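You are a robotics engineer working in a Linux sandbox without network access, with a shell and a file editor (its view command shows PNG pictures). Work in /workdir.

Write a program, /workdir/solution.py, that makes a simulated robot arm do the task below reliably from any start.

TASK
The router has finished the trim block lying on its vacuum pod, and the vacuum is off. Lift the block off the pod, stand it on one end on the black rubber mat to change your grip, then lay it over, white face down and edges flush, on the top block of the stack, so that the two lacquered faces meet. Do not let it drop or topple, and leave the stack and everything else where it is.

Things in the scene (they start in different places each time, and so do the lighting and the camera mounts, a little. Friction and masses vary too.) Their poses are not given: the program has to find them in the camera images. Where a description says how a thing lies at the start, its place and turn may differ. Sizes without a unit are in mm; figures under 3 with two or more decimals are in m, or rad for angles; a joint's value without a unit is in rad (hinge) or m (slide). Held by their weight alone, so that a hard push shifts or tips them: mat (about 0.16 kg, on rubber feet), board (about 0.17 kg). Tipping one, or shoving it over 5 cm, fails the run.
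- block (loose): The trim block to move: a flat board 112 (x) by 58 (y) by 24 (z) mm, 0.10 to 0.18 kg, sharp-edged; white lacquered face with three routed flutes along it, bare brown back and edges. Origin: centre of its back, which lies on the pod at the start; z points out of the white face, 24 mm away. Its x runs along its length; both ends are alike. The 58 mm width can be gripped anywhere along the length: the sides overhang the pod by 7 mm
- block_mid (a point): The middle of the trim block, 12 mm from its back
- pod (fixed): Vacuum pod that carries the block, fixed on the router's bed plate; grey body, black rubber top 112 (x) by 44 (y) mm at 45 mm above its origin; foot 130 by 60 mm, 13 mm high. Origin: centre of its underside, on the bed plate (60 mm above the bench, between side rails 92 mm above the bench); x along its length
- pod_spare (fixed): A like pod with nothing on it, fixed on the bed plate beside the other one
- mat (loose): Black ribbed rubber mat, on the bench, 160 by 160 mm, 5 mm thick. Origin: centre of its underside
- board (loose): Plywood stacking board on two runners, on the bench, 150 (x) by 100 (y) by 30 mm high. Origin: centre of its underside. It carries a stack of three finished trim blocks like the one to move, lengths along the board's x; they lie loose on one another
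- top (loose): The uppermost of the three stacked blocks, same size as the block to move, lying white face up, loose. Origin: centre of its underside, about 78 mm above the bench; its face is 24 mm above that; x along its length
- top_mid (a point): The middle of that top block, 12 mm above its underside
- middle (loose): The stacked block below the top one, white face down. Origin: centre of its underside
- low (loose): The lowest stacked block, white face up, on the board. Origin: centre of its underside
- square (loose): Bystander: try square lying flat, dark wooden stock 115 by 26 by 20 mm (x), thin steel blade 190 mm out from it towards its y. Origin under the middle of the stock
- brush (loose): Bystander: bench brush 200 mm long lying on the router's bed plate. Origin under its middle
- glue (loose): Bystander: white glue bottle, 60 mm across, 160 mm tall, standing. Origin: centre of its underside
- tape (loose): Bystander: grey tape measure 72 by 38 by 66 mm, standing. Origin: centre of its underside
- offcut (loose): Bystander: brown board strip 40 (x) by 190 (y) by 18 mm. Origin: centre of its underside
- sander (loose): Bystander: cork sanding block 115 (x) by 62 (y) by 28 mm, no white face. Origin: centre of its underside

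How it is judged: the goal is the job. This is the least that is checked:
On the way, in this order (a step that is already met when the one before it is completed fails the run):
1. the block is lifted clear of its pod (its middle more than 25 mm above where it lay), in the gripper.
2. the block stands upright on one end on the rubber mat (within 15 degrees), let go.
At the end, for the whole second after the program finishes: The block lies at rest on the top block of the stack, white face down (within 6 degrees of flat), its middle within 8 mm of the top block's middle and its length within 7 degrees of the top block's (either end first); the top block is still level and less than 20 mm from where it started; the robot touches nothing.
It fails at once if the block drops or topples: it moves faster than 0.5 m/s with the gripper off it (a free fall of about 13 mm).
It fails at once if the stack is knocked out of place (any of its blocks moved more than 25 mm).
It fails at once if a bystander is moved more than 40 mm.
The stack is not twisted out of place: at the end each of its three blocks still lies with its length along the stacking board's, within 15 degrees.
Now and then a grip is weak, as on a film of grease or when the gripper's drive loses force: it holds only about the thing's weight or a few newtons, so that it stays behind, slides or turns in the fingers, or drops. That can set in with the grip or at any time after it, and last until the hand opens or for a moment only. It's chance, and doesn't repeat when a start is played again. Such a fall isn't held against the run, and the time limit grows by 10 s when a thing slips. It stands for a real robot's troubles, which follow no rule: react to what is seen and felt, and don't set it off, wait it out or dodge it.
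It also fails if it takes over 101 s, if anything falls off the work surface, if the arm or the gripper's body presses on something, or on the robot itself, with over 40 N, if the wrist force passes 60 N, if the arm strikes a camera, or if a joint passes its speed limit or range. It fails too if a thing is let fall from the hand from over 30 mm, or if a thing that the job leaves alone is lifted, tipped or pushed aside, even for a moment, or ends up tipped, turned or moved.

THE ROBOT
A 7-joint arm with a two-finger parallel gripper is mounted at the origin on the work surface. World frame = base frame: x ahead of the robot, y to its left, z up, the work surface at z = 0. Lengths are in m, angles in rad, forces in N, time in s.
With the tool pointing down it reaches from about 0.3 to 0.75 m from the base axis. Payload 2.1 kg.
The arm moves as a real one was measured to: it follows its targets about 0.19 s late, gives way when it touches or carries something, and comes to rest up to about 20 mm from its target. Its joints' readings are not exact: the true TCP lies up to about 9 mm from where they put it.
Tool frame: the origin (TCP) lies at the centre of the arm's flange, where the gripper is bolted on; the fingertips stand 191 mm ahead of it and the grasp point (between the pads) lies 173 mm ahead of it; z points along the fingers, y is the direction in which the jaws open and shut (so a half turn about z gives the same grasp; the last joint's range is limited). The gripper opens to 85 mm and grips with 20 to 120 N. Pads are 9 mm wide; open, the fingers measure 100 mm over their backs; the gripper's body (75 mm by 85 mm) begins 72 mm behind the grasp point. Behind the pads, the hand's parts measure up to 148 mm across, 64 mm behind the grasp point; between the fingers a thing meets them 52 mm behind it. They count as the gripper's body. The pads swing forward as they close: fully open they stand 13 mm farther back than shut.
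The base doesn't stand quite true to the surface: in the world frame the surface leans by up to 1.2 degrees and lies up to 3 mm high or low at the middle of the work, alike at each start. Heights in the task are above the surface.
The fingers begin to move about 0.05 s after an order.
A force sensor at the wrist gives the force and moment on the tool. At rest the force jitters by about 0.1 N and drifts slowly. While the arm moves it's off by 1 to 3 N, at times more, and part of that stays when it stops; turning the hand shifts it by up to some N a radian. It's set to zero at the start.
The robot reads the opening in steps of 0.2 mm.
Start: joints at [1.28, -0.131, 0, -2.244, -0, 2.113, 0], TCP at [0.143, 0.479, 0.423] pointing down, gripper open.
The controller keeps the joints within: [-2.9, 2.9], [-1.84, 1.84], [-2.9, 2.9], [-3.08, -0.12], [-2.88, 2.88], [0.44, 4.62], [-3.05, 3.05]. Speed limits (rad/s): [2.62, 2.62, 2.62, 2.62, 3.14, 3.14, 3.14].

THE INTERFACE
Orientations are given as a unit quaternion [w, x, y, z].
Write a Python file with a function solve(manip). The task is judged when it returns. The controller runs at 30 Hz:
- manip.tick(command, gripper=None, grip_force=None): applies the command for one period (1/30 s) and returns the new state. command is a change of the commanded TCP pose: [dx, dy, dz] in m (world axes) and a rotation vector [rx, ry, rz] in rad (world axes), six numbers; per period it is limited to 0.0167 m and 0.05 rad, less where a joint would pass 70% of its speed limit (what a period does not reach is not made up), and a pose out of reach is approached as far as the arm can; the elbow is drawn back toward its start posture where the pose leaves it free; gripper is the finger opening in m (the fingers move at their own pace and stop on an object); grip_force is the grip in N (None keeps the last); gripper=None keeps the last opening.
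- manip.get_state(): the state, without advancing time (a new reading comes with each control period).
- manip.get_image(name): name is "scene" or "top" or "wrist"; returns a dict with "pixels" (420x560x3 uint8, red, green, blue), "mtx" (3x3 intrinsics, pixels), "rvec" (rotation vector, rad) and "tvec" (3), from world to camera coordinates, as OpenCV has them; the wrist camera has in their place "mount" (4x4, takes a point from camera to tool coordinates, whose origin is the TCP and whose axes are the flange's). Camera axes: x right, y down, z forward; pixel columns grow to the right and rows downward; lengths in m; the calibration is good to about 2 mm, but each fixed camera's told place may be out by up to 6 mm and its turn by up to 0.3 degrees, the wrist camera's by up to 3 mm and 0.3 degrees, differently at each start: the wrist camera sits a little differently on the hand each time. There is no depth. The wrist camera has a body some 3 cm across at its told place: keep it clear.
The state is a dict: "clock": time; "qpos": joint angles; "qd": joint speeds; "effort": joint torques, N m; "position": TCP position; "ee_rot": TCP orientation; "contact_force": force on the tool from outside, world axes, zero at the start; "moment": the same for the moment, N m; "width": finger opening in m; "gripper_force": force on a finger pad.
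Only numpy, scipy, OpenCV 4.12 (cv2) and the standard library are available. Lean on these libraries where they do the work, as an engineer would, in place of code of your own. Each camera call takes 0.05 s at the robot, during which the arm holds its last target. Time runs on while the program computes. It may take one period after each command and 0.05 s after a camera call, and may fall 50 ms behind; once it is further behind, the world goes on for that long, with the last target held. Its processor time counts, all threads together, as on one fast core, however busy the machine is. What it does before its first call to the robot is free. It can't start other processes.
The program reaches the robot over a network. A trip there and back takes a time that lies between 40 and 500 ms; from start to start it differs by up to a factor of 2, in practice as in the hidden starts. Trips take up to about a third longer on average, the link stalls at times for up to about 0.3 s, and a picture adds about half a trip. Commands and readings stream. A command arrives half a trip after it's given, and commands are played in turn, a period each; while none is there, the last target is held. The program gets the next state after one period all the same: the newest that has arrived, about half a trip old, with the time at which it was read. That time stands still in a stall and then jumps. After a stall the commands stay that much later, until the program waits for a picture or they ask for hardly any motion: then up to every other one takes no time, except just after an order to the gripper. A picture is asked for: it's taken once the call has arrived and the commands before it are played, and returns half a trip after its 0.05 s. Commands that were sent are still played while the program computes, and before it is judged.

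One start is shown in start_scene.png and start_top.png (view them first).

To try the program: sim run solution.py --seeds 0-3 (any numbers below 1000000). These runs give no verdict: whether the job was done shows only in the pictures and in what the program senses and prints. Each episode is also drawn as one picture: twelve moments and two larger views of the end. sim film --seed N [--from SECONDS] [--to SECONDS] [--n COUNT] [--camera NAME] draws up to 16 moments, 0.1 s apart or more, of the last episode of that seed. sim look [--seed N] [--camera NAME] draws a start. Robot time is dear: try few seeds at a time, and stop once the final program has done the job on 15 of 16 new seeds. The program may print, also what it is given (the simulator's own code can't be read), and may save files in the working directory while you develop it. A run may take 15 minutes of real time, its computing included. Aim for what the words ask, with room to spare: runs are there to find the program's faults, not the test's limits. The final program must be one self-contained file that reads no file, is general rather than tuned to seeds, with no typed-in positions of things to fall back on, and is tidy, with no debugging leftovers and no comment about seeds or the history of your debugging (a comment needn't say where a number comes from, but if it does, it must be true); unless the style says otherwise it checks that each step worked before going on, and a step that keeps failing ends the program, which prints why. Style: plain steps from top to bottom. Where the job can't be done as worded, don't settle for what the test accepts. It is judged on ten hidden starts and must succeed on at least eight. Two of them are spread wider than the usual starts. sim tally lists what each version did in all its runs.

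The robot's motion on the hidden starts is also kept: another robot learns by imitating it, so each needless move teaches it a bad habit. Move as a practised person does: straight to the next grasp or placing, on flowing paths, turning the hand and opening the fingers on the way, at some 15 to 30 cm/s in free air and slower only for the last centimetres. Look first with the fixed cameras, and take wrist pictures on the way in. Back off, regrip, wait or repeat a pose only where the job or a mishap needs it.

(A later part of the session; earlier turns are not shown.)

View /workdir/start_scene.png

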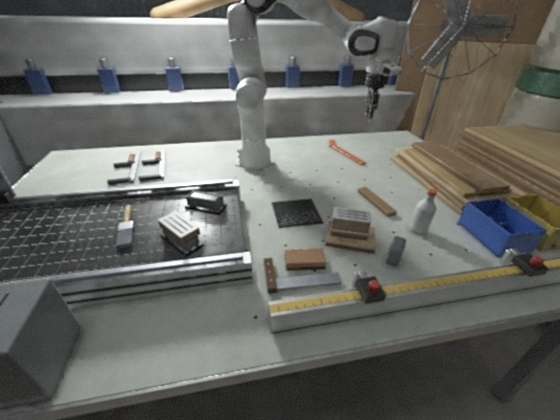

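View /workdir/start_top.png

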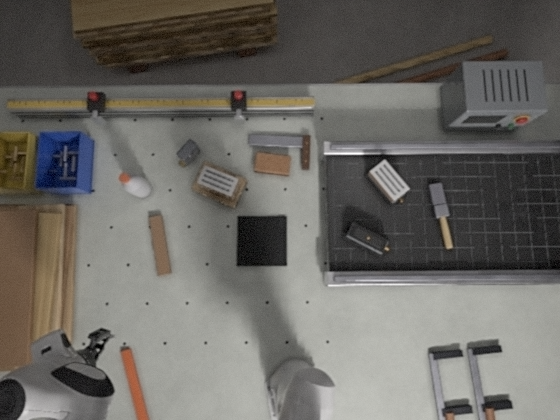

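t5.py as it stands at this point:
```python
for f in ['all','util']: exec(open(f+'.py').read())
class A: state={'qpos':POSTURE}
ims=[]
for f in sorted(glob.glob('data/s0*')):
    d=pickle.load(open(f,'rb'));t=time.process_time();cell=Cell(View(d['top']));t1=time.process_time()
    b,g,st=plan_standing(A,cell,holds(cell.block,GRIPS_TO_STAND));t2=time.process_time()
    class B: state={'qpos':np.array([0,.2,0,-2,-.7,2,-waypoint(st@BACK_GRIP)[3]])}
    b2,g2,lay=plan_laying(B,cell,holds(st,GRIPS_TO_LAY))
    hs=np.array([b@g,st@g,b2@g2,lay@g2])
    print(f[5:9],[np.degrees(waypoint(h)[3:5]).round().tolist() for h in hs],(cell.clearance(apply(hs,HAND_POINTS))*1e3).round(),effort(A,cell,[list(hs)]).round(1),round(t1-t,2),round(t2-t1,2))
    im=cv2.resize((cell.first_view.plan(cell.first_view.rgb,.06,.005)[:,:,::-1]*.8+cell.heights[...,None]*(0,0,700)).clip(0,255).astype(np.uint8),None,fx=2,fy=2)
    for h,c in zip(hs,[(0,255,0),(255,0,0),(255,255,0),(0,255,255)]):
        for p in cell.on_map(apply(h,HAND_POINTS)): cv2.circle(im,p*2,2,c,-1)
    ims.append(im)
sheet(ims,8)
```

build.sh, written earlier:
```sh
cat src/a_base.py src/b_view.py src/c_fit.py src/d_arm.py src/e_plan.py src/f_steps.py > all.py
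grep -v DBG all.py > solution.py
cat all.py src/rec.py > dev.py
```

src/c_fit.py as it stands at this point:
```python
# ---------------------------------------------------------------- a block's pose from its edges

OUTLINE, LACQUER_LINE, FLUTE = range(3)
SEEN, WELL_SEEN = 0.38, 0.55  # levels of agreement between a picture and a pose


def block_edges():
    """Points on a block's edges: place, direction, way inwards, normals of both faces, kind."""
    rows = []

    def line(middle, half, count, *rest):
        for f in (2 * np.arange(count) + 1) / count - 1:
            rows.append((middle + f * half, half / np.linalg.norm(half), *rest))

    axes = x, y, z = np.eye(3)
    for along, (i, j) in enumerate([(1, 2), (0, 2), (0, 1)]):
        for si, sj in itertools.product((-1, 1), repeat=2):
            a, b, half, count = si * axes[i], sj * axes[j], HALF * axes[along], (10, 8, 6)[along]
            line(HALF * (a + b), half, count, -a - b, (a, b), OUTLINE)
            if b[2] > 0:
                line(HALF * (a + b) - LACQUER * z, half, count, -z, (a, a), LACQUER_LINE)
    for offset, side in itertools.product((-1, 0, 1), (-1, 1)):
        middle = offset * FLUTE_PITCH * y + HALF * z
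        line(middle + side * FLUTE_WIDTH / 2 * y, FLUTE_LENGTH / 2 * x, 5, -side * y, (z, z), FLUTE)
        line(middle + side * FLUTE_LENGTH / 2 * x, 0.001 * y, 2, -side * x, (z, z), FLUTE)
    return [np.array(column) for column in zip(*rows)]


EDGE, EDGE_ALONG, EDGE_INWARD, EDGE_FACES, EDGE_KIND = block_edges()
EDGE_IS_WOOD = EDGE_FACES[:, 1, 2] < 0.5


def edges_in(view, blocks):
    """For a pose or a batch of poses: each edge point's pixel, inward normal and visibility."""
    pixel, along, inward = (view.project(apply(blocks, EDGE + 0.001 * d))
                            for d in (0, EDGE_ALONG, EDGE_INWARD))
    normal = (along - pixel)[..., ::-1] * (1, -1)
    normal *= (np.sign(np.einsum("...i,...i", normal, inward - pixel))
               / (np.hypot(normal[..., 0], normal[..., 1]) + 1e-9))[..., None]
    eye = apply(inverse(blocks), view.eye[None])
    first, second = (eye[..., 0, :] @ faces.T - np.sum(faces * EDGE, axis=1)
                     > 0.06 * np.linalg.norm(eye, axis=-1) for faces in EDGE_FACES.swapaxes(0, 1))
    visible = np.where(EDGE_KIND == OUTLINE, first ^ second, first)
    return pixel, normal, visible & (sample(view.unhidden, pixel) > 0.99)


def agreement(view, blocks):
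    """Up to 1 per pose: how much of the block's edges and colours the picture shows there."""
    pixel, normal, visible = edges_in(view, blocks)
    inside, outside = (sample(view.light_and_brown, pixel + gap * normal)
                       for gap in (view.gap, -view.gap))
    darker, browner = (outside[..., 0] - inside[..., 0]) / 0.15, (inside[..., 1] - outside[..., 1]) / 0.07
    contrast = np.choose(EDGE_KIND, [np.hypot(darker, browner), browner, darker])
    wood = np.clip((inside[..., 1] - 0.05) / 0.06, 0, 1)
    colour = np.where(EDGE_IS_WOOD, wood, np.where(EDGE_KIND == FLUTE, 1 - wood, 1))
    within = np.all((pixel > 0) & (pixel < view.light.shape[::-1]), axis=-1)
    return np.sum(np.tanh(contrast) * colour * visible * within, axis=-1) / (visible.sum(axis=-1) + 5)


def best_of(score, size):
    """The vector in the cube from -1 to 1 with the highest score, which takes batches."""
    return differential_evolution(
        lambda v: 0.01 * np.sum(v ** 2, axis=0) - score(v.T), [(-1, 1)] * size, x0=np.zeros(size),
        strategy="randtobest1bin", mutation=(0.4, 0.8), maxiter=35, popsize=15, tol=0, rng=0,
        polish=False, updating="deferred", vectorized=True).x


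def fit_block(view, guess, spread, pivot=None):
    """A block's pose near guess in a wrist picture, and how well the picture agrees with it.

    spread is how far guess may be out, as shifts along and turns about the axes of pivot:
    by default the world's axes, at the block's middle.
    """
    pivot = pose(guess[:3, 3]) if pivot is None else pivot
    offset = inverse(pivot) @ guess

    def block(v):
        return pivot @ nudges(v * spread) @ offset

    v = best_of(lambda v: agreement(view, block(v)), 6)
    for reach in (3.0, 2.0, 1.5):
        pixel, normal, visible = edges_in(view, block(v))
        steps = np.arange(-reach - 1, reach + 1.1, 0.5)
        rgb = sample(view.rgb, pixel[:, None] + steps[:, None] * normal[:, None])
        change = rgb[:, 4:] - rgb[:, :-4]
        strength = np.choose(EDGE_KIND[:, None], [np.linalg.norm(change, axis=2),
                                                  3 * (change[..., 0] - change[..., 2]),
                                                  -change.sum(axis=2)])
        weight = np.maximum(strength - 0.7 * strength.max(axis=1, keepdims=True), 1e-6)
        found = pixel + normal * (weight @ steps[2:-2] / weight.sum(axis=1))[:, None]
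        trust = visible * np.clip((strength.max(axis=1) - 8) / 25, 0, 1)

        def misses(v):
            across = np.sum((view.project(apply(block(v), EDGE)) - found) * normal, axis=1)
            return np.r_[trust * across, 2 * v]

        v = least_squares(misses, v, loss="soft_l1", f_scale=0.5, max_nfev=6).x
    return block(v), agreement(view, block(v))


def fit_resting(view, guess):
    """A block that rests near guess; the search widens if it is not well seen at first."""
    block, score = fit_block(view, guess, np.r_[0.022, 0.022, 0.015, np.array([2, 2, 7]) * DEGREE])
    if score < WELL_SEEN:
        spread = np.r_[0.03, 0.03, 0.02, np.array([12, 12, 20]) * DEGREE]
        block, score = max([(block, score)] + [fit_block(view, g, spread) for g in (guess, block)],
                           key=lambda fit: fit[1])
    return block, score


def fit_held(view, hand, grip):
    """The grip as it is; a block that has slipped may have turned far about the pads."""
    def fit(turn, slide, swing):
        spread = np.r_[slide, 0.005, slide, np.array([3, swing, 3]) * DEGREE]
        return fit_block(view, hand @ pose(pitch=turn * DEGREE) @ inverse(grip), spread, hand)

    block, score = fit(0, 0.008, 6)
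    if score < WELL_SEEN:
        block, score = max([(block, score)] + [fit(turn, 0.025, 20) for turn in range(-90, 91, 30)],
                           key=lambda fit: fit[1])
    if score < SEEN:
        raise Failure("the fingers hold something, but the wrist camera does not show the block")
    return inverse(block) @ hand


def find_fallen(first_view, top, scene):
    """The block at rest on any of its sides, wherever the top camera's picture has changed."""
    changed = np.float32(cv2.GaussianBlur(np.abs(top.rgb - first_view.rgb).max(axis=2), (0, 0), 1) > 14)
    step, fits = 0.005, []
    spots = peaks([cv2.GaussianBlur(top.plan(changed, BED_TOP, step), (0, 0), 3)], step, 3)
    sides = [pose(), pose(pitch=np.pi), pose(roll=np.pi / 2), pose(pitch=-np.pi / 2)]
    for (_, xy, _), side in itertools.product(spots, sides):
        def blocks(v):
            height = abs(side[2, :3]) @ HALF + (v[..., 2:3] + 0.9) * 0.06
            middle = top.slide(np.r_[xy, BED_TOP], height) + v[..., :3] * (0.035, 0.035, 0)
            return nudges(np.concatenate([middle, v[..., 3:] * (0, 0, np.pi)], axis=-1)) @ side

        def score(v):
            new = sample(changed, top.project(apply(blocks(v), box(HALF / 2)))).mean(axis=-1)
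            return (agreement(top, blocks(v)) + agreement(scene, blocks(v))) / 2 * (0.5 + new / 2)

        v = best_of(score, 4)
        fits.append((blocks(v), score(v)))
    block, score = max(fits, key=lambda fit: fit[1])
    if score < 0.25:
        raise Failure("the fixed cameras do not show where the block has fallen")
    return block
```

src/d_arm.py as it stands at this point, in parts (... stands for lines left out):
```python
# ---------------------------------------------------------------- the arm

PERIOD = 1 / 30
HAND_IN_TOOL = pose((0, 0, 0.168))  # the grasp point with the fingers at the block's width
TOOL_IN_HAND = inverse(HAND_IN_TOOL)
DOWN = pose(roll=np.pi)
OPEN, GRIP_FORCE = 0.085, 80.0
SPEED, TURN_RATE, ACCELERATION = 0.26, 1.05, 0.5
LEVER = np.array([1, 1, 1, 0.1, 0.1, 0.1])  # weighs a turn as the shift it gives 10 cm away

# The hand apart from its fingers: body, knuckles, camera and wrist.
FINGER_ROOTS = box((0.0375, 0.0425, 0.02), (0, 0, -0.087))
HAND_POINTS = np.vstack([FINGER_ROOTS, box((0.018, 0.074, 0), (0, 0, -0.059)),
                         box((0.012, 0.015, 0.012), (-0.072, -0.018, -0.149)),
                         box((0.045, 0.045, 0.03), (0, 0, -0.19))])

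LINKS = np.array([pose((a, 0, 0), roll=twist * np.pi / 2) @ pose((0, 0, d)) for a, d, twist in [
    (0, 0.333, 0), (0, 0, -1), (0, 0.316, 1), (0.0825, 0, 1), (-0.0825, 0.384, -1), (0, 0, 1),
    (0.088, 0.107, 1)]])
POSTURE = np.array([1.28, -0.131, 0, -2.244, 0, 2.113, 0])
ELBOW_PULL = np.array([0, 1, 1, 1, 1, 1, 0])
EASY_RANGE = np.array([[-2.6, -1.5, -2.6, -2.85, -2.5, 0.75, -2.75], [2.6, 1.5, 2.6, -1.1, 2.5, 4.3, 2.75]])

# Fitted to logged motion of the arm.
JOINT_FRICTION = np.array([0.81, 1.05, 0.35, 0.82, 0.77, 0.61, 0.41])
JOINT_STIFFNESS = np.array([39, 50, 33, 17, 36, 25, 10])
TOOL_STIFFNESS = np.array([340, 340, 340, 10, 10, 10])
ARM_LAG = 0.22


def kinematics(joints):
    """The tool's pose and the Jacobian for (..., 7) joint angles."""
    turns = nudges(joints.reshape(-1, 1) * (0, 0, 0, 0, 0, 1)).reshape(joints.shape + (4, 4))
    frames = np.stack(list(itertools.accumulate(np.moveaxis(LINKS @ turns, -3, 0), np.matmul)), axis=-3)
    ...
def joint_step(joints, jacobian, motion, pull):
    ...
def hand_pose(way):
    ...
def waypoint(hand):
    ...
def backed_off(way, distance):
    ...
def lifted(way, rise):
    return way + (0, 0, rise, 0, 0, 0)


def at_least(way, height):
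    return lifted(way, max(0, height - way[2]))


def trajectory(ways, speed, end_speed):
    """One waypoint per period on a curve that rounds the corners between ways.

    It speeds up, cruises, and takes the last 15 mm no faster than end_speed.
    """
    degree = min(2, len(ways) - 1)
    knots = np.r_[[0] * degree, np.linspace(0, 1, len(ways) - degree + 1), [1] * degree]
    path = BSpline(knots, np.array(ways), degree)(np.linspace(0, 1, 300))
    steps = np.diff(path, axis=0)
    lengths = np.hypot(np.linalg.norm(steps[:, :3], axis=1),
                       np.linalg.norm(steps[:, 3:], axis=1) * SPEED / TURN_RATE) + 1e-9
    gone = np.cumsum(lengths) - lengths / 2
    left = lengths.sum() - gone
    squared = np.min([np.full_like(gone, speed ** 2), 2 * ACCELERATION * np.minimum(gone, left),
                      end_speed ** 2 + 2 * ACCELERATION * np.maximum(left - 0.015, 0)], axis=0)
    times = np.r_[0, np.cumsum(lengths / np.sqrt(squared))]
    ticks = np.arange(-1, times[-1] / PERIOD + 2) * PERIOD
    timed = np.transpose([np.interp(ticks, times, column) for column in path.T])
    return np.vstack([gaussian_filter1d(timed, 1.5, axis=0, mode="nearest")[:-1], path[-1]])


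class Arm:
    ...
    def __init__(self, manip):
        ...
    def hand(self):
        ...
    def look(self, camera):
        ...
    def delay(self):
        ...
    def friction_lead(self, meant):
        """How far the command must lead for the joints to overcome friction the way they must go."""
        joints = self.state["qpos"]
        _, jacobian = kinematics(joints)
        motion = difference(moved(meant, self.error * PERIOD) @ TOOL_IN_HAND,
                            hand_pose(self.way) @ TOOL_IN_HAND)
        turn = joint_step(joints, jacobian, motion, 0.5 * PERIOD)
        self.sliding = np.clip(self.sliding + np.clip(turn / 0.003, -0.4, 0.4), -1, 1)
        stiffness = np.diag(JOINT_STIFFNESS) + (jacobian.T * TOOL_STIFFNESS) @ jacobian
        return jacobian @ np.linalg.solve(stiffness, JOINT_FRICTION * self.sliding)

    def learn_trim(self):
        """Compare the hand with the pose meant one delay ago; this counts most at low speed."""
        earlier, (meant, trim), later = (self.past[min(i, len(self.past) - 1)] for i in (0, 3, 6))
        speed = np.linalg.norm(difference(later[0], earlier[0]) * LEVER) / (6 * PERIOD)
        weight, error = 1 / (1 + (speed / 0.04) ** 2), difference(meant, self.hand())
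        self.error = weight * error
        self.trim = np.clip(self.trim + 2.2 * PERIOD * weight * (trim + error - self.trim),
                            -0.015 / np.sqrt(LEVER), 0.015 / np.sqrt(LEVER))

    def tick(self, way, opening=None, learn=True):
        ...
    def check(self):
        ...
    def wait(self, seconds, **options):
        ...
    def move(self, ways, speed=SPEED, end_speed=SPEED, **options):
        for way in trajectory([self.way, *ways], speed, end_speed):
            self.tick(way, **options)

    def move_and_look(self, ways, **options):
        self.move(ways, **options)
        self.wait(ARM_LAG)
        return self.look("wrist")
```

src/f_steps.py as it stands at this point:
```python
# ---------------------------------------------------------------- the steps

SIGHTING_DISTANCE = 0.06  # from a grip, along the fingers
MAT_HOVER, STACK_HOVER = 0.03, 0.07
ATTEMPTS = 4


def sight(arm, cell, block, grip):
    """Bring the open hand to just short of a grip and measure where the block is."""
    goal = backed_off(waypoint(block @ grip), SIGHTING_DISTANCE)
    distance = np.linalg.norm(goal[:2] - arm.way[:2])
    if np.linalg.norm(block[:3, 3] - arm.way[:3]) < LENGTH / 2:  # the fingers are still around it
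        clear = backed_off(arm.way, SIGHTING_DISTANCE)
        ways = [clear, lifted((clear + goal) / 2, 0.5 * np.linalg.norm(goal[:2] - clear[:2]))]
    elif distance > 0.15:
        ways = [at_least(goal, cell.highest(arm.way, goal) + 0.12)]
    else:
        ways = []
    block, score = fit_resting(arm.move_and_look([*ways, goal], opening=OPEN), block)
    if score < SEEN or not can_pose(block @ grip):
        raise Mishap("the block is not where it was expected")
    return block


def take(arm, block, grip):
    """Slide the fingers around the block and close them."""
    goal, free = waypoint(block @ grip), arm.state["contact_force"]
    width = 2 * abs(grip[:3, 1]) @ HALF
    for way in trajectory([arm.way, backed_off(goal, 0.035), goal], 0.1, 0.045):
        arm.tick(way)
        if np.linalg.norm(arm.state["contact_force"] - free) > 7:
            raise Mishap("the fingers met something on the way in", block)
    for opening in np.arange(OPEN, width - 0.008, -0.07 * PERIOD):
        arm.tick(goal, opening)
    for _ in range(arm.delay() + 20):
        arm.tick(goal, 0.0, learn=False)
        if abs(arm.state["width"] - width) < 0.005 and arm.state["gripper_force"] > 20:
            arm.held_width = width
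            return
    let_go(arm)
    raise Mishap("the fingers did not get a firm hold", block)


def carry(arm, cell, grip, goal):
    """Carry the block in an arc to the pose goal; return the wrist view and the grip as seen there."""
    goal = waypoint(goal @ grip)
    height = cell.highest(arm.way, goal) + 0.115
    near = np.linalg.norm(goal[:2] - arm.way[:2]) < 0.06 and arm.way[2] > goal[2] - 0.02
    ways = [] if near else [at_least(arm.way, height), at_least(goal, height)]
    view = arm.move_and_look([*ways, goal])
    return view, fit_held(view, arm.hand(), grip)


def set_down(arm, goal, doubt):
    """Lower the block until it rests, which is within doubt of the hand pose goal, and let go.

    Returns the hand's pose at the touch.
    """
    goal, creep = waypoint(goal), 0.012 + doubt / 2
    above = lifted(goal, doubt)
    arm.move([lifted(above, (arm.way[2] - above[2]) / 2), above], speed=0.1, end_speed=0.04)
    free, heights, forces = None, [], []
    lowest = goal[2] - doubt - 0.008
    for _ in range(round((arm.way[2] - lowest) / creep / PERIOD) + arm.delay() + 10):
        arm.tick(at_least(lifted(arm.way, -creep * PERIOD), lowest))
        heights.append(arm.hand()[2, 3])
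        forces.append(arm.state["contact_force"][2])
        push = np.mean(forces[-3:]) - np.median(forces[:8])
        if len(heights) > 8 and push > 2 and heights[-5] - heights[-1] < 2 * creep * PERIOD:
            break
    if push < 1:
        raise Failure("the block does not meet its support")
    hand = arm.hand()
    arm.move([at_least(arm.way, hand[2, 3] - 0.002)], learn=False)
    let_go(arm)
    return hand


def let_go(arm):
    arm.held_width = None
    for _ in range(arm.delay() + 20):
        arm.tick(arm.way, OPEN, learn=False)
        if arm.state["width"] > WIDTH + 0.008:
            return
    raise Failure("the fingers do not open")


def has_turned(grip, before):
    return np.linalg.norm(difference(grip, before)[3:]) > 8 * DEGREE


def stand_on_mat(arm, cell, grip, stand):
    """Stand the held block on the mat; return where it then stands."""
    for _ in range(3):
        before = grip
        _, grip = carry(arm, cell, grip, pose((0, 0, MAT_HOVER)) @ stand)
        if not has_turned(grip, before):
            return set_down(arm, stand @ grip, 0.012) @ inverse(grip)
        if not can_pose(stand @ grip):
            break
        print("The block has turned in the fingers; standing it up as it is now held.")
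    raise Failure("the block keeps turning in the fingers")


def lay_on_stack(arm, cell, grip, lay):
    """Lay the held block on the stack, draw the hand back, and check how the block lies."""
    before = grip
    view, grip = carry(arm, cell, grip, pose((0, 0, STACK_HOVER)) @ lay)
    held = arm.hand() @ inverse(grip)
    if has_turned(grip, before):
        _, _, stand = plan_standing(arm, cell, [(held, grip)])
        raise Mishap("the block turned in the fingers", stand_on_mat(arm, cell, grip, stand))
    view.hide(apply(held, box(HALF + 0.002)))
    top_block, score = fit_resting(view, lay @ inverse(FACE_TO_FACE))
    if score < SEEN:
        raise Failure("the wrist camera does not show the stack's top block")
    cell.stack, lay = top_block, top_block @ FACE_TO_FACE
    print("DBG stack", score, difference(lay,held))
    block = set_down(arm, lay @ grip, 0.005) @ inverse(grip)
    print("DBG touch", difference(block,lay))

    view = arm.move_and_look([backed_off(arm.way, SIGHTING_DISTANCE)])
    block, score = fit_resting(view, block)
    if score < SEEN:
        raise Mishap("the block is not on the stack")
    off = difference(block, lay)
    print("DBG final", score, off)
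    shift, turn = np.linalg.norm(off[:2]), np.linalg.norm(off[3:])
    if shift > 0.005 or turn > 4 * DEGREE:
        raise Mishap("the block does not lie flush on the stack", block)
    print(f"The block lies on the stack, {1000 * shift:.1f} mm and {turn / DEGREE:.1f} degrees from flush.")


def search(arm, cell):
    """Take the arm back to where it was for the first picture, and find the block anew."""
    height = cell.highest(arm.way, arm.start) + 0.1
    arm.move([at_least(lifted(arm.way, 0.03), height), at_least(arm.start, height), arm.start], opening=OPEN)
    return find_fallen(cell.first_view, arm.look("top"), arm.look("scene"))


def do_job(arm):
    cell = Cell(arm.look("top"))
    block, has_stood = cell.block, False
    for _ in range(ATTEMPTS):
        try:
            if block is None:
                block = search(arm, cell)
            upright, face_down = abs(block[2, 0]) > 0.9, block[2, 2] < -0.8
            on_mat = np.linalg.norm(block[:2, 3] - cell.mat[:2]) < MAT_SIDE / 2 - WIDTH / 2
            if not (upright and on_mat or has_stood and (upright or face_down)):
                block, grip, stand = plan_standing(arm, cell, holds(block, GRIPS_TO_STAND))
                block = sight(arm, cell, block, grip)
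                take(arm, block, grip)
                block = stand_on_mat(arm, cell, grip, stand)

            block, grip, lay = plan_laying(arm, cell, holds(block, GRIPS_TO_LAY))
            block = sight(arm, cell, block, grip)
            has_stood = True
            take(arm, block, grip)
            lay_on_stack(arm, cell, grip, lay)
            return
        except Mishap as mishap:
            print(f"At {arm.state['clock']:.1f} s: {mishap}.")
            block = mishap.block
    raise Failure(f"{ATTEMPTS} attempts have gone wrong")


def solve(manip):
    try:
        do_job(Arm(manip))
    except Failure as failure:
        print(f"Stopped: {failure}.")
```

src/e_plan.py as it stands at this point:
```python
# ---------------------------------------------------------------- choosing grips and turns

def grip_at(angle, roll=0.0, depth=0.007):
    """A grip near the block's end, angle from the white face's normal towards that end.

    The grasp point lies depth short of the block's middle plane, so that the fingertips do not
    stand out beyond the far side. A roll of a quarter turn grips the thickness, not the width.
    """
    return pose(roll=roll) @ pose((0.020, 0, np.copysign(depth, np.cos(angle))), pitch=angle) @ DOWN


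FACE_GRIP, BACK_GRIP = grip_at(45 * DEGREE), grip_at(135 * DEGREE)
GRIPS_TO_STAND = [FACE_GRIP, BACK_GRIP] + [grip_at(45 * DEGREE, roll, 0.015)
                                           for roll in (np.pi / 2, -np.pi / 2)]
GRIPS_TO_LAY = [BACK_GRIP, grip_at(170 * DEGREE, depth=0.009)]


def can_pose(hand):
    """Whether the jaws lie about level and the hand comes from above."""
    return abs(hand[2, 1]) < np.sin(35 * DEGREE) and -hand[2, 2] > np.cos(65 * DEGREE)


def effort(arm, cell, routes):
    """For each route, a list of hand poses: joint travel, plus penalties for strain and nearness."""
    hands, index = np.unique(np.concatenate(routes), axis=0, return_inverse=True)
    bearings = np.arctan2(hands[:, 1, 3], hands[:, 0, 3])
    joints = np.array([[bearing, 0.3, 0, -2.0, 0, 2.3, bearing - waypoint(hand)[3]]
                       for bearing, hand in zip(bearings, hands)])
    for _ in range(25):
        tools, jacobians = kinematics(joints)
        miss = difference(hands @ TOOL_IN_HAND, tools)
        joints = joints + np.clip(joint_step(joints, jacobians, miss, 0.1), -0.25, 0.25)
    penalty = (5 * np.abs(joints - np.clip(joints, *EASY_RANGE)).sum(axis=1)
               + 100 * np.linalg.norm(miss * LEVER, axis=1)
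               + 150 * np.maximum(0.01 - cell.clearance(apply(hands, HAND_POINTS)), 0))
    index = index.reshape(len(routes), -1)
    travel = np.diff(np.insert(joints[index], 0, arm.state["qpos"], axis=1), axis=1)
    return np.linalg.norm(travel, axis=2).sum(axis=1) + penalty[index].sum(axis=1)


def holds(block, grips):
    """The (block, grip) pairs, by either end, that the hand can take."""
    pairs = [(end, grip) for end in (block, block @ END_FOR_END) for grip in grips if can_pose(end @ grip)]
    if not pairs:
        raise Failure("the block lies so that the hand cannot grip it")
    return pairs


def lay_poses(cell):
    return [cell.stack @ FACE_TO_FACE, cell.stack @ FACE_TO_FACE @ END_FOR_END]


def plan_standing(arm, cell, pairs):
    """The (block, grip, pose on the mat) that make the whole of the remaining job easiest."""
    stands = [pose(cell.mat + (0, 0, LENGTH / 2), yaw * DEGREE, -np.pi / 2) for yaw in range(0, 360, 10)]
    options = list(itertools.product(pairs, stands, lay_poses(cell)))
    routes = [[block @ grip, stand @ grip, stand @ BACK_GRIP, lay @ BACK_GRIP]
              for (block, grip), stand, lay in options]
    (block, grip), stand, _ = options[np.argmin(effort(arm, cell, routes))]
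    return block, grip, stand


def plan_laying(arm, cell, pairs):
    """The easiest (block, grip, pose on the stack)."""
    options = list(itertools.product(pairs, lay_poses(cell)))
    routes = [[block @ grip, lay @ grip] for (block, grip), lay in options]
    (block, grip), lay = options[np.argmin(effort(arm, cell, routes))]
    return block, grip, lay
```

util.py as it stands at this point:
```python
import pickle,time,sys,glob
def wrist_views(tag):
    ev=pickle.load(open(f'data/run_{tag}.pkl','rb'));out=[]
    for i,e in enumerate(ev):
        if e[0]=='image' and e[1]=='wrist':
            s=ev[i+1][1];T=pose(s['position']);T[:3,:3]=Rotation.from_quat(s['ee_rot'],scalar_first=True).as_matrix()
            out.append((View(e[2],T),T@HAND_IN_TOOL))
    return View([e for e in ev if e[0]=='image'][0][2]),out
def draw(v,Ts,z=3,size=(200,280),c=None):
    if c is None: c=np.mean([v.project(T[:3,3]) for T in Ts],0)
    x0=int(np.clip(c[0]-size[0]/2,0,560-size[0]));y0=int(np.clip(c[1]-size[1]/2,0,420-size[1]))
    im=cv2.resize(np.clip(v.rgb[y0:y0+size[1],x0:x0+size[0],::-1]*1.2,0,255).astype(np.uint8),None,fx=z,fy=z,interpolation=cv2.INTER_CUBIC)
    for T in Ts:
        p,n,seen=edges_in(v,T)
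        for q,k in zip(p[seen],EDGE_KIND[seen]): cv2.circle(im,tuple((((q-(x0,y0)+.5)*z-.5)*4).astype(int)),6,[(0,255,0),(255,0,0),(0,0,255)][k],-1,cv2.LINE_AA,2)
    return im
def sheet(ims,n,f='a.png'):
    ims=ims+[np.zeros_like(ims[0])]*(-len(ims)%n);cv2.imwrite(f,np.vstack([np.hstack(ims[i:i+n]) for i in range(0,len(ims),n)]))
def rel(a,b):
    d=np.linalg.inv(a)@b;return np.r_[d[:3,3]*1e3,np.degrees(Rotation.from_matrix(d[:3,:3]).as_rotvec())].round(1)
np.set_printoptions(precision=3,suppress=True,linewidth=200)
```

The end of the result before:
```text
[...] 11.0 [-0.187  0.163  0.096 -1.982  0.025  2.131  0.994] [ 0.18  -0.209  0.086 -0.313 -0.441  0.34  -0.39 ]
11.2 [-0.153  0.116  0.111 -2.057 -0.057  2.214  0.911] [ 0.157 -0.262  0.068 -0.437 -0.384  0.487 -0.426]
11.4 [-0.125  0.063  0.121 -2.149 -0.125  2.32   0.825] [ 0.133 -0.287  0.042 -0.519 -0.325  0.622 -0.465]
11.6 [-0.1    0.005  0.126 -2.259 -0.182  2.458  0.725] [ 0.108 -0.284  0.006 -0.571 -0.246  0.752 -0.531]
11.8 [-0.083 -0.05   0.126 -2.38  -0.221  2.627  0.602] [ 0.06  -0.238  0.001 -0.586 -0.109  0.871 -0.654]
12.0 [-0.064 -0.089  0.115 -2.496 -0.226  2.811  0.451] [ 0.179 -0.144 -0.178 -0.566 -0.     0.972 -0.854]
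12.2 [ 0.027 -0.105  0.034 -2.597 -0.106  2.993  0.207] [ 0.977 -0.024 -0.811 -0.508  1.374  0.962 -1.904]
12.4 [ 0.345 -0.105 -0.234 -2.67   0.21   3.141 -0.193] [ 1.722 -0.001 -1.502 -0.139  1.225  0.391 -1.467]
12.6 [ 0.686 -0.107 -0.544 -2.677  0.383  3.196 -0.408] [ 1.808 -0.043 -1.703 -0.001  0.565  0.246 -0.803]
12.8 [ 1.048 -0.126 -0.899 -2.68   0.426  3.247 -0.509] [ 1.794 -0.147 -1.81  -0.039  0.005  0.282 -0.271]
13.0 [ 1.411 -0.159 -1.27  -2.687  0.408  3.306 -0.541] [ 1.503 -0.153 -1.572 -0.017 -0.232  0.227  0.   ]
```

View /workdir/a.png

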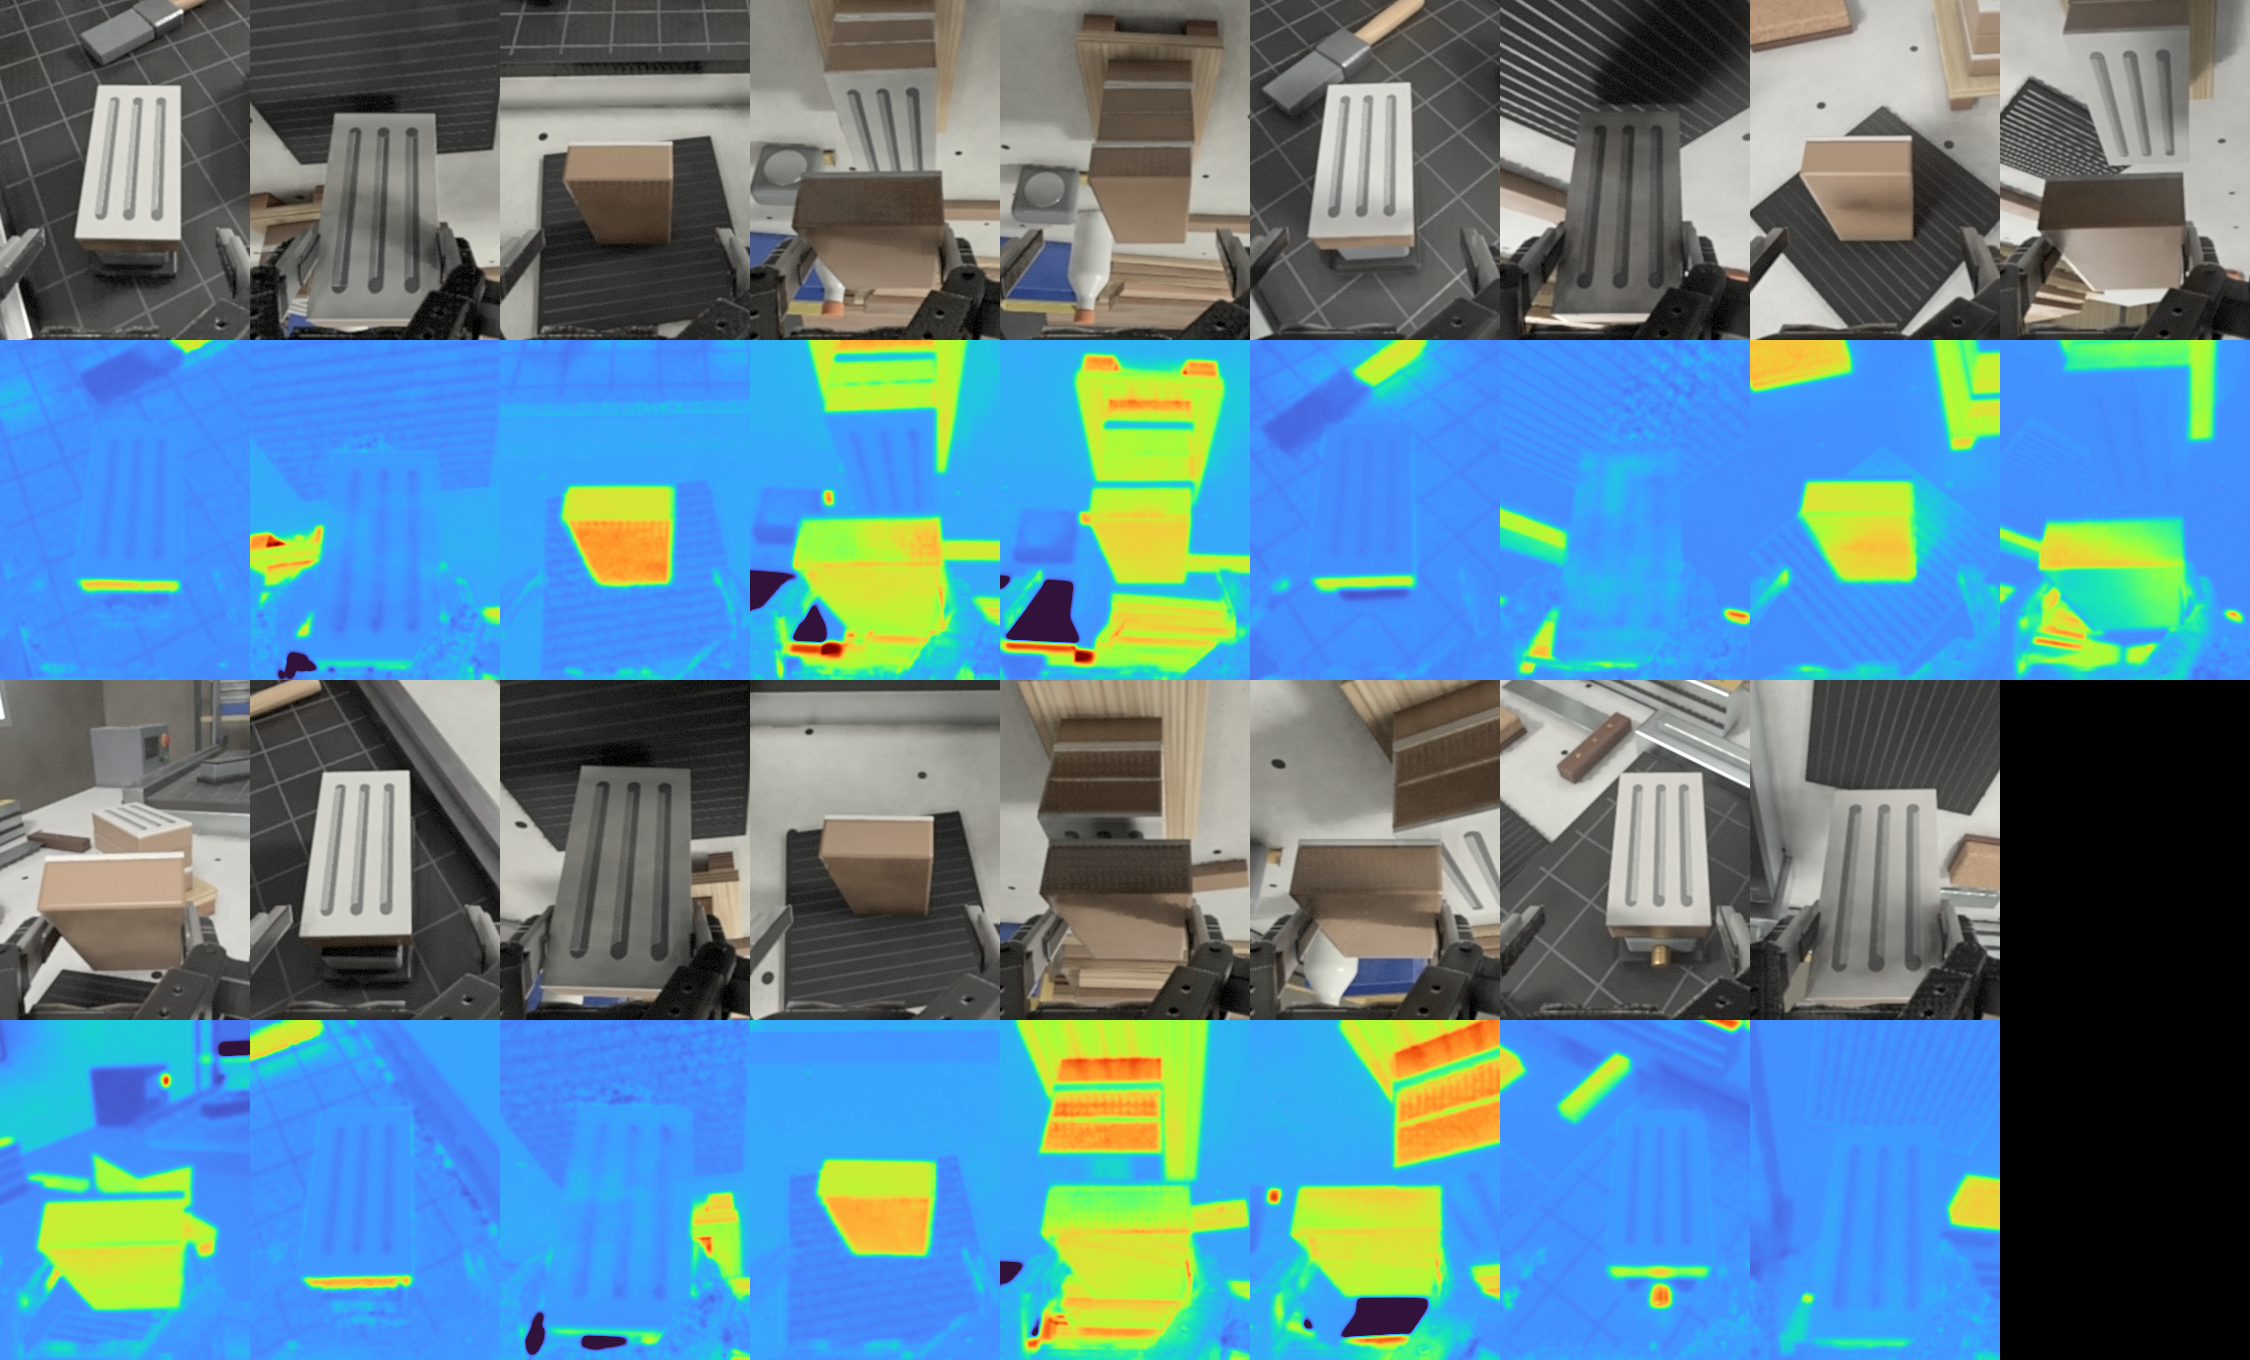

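```bash
cd /workdir; python3 - <<'E'
s=open('src/c_fit.py').read()
a=s.index('def edges_in');b=s.index('def best_of')
s=s[:a]+'''def edges_in(view, blocks):
    """For a pose or a batch of poses: each edge point's pixel, inward normal and weight.

    The weight is the length of edge, in pixels, that the point stands for: nothing if it is
    hidden, and half on a crease between two faces, which may be lit alike.
    """
    pixel, along, inward = (view.project(apply(blocks, EDGE + d))
                            for d in (0, EDGE_SPAN, 0.001 * EDGE_INWARD))
    normal = (along - pixel)[..., ::-1] * (1, -1)
    length = np.hypot(normal[..., 0], normal[..., 1]) + 1e-9
    normal *= (np.sign(np.einsum("...i,...i", normal, inward - pixel)) / length)[..., None]
    eye = apply(inverse(blocks), view.eye[None])
    first, second = (eye[..., 0, :] @ faces.T - np.sum(faces * EDGE, axis=1)
                     > 0.06 * np.linalg.norm(eye, axis=-1) for faces in EDGE_FACES.swapaxes(0, 1))
    shown = np.where(EDGE_KIND == OUTLINE, (first ^ second) + 0.5 * (first & second & EDGE_IS_WOOD), first)
    return pixel, normal, shown * length * sample(view.unhidden, pixel)


def agreement(view, blocks):
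    """Up to 1 per pose: how much of the block's edges and colours the picture shows there."""
    pixel, normal, weight = edges_in(view, blocks)
    inside, outside = (sample(view.light_and_brown, pixel + gap * normal)
                       for gap in (view.gap, -view.gap))
    darker, browner = (outside[..., 0] - inside[..., 0]) / 0.15, (inside[..., 1] - outside[..., 1]) / 0.06
    contrast = np.choose(EDGE_KIND, [np.hypot(darker, browner), browner, darker])
    contrast = np.tanh(contrast ** 2) * (contrast > 0)
    wood = np.clip((inside[..., 1] - 0.03) / 0.06, 0, 1)
    colour = np.where(EDGE_IS_WOOD, 0.3 + 0.7 * wood, np.where(EDGE_KIND == FLUTE, 1 - 0.7 * wood, 1))
    within = np.all((pixel > 0) & (pixel < view.light.shape[::-1]), axis=-1)
    return np.sum(contrast * colour * within * weight, axis=-1) / (weight.sum(axis=-1) + 10 * view.gap)


'''+s[b:]
s=s.replace('rows.append((middle + f * half, half / np.linalg.norm(half), *rest))','rows.append((middle + f * half, 2 * half / count, *rest))').replace('EDGE_ALONG','EDGE_SPAN').replace('place, direction, way','place, span, way')
s=s.replace('0.001 * y, 2, -side * x','0.002 * y, 2, -side * x')
s=s.replace('pixel, normal, visible = edges_in(view, block(v))','pixel, normal, shown = edges_in(view, block(v))').replace('trust = visible *','trust = (shown > 0) *')
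open('src/c_fit.py','w').write(s)
s=open('src/d_arm.py').read()
s=s.replace('2.5, 4.3, 2.75]','2.5, 2.5, 2.75]')
s=s.replace('def trajectory(ways, speed, end_speed):','def trajectory(joints, ways, speed, end_speed):')
s=s.replace('''    It speeds up, cruises, and takes the last 15 mm no faster than end_speed.
''','''    It speeds up, cruises as fast as the joints allow, and takes the last 15 mm no faster
    than end_speed.
''')
s=s.replace('''    gone = np.cumsum(lengths)''','''    for i in range(0, len(steps), 10):
        tool, jacobian = kinematics(joints)
        motion = difference(hand_pose(path[i + 10]) @ TOOL_IN_HAND, tool)
        turn = joint_step(joints, jacobian, motion, ELBOW_RATE * lengths[i:i + 10].sum() / speed)
        joints = joints + turn
        if i:
            lengths[i:i + 10] = np.maximum(lengths[i:i + 10], abs(turn).max() / 10 * speed / JOINT_RATE)
    gone = np.cumsum(lengths)''').replace('np.linspace(0, 1, 300)','np.linspace(0, 1, 301)')
s=s.replace('SPEED, TURN_RATE, ACCELERATION = 0.26, 1.05, 0.5','SPEED, TURN_RATE, JOINT_RATE, ACCELERATION = 0.28, 1.2, 1.4, 0.5')
s=s.replace('ARM_LAG = 0.22','ELBOW_RATE, ARM_LAG = 0.5, 0.22').replace('motion, 0.5 * PERIOD','motion, ELBOW_RATE * PERIOD')
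s=s.replace('trajectory([self.way','trajectory(self.state["qpos"], [self.way')
s=s.replace('-0.015 / np.sqrt(LEVER), 0.015 / np.sqrt(LEVER)','-0.04 / np.sqrt(LEVER), 0.04 / np.sqrt(LEVER)')
s=s.replace('self.wait(ARM_LAG)','self.wait(0.33, learn=False)')
open('src/d_arm.py','w').write(s)
s=open('src/f_steps.py').read()
s=s.replace('trajectory([arm.way','trajectory(arm.state["qpos"], [arm.way')
open('src/f_steps.py','w').write(s)
s=open('src/e_plan.py').read()
s=s.replace('FACE_GRIP, BACK_GRIP = grip_at(45 * DEGREE), grip_at(135 * DEGREE)','FACE_GRIP, BACK_GRIP = grip_at(45 * DEGREE, depth=0.004), grip_at(135 * DEGREE, depth=0.008)').replace('(5 * np.abs(joints','(10 * np.abs(joints')
open('src/e_plan.py','w').write(s)
E
sed -i 's/p,n,seen=edges_in(v,T)/p,n,seen=edges_in(v,T);seen=seen>0/' util.py; sh build.sh; python3 t5.py
cp data/run_53256.pkl data/run_a1.pkl; cp data/run_42271.pkl data/run_a3.pkl; cp data/run_31281.pkl data/run_a0.pkl; cp data/run_46578.pkl data/run_a13.pkl
cat > t7.py <<'E'
for f in ['all','util']: exec(open(f+'.py').read())
ims=[]
for tag,k,g in [('a0',1,FACE_GRIP),('a1',1,FACE_GRIP),('a3',1,FACE_GRIP),('a13',1,FACE_GRIP),('a0',3,BACK_GRIP),('a1',3,BACK_GRIP),('a1',4,BACK_GRIP),('a3',3,BACK_GRIP),('a3',4,BACK_GRIP)]:
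    v,h=wrist_views(tag)[1][k];v.hide(apply(h,FINGER_ROOTS))
    def fit(turn,slide,swing): return fit_block(v,h@pose(pitch=turn*DEGREE)@inverse(g),np.r_[slide,.005,slide,np.array([3,swing,3])*DEGREE],h)
    T,s=fit(0,.01,6);o=[fit(t,.025,20) for t in range(-90,91,30)]
    print(tag,k,rel(h@inverse(g),T),round(s,2),[(int(rel(T,a)[4]),round(float(b),2)) for a,b in o]);ims.append(draw(v,[T],c=(230,230),size=(200,240)))
sheet(ims[4:],3)
E
python3 t7.py
```

View /workdir/a.png

```text
s000 [[65.0, 45.0], [90.0, -45.0], [90.0, 45.0], [105.0, -45.0]] [50. 26. 45. 79.] [9.3] 0.35 0.02
s001 [[50.0, 45.0], [140.0, -45.0], [140.0, 45.0], [140.0, -45.0]] [ 50. 102. 102.  79.] [9.4] 0.32 0.02
s002 [[60.0, 45.0], [90.0, -45.0], [90.0, 45.0], [110.0, -45.0]] [ 50.  45. 102.  67.] [9.5] 0.32 0.02
s003 [[65.0, 45.0], [100.0, -45.0], [100.0, 45.0], [100.0, -45.0]] [50. 26. 45. 79.] [9.4] 0.41 0.02
s004 [[45.0, 45.0], [90.0, -45.0], [90.0, 45.0], [125.0, -45.0]] [ 50.  26. 102.  79.] [8.4] 0.34 0.02
s005 [[35.0, 45.0], [130.0, -45.0], [130.0, 45.0], [95.0, -45.0]] [ 50. 102. 102.  67.] [9.4] 0.4 0.03
s006 [[50.0, 45.0], [80.0, -45.0], [80.0, 45.0], [130.0, -45.0]] [ 50.  10. 102.  79.] [9.1] 0.34 0.02
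s007 [[75.0, 45.0], [100.0, -45.0], [100.0, 45.0], [80.0, -45.0]] [ 50.  26. 102.  79.] [9.6] 0.32 0.02
s008 [[65.0, 45.0], [100.0, -45.0], [100.0, 45.0], [100.0, -45.0]] [50. 10. 13. 79.] [8.8] 0.43 0.02
s009 [[75.0, 45.0], [90.0, -45.0], [90.0, 45.0], [120.0, -45.0]] [ 50.  26. 102.  51.] [8.4] 0.42 0.02
s010 [[70.0, 45.0], [80.0, -45.0], [80.0, 45.0], [110.0, -45.0]] [ 50.  10. 102.  79.] [9.4] 0.42 0.02
s011 [[40.0, 45.0], [100.0, -45.0], [100.0, 45.0], [115.0, -45.0]] [50. 10. 45. 79.] [9.] 0.38 0.02
s012 [[40.0, 45.0], [100.0, -45.0], [100.0, 45.0], [65.0, -45.0]] [ 50.  10. 102.  79.] [14.2] 0.43 0.02
s013 [[-145.0, 45.0], [90.0, -45.0], [90.0, 45.0], [130.0, -45.0]] [ 50.  10. 102.  79.] [12.2] 0.38 0.02
s014 [[65.0, 45.0], [120.0, -45.0], [120.0, 45.0], [115.0, -45.0]] [ 50. 102. 102.  51.] [8.3] 0.37 0.02
s015 [[50.0, 45.0], [90.0, -45.0], [90.0, 45.0], [120.0, -45.0]] [ 50.  26. 102.  79.] [9.2] 0.37 0.03
a0 1 [-1.7  0.2 -7.6 -0.4 -0.6  0.2] 0.88 [(112, 0.14), (15, 0.85), (0, 0.88), (0, 0.88), (0, 0.88), (-43, 0.49), (-89, 0.2)]
a1 1 [ -4.8  -2.8 -10.8  -0.8   3.1   0.3] 0.87 [(77, 0.43), (9, 0.89), (5, 0.89), (2, 0.87), (0, 0.91), (-12, 0.62), (-111, 0.27)]
a3 1 [-3.2  0.7 11.1 -0.9  0.7 -1.3] 0.96 [(57, 0.44), (20, 0.74), (0, 0.96), (0, 0.96), (0, 0.96), (-32, 0.56), (-88, 0.01)]
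a13 1 [-2.1  1.  -5.4  0.5  0.1  0.2] 0.76 [(66, 0.35), (4, 0.77), (0, 0.76), (0, 0.76), (0, 0.76), (-5, 0.56), (-87, 0.08)]
a0 3 [-2.2  0.6 -1.9  0.7  0.2 -0.5] 0.8 [(107, 0.38), (50, 0.45), (1, 0.8), (0, 0.8), (0, 0.8), (-59, 0.9), (-89, 0.91)]
a1 3 [-5.9 -1.9 -1.2  1.1 -0.1 -1.3] 0.64 [(96, 0.35), (56, 0.3), (2, 0.46), (0, 0.63), (-2, 0.61), (-58, 0.79), (-89, 0.81)]
a1 4 [ 1.4  0.7 -4.4  1.3  0.8 -1. ] 0.88 [(66, 0.29), (41, 0.45), (1, 0.88), (0, 0.88), (0, 0.88), (-61, 0.61), (-90, 0.67)]
a3 3 [ 0.7 -0.4  3.7  0.1  1.9  0. ] 0.86 [(96, 0.37), (49, 0.74), (23, 0.83), (0, 0.86), (-44, 0.67), (-61, 0.51), (-92, 0.79)]
a3 4 [-0.6 -2.9 -5.4  2.1 -6.9  2.5] 0.65 [(82, 0.28), (60, 0.27), (15, 0.75), (-4, 0.67), (-5, 0.69), (-72, 0.91), (-79, 0.72)]
```

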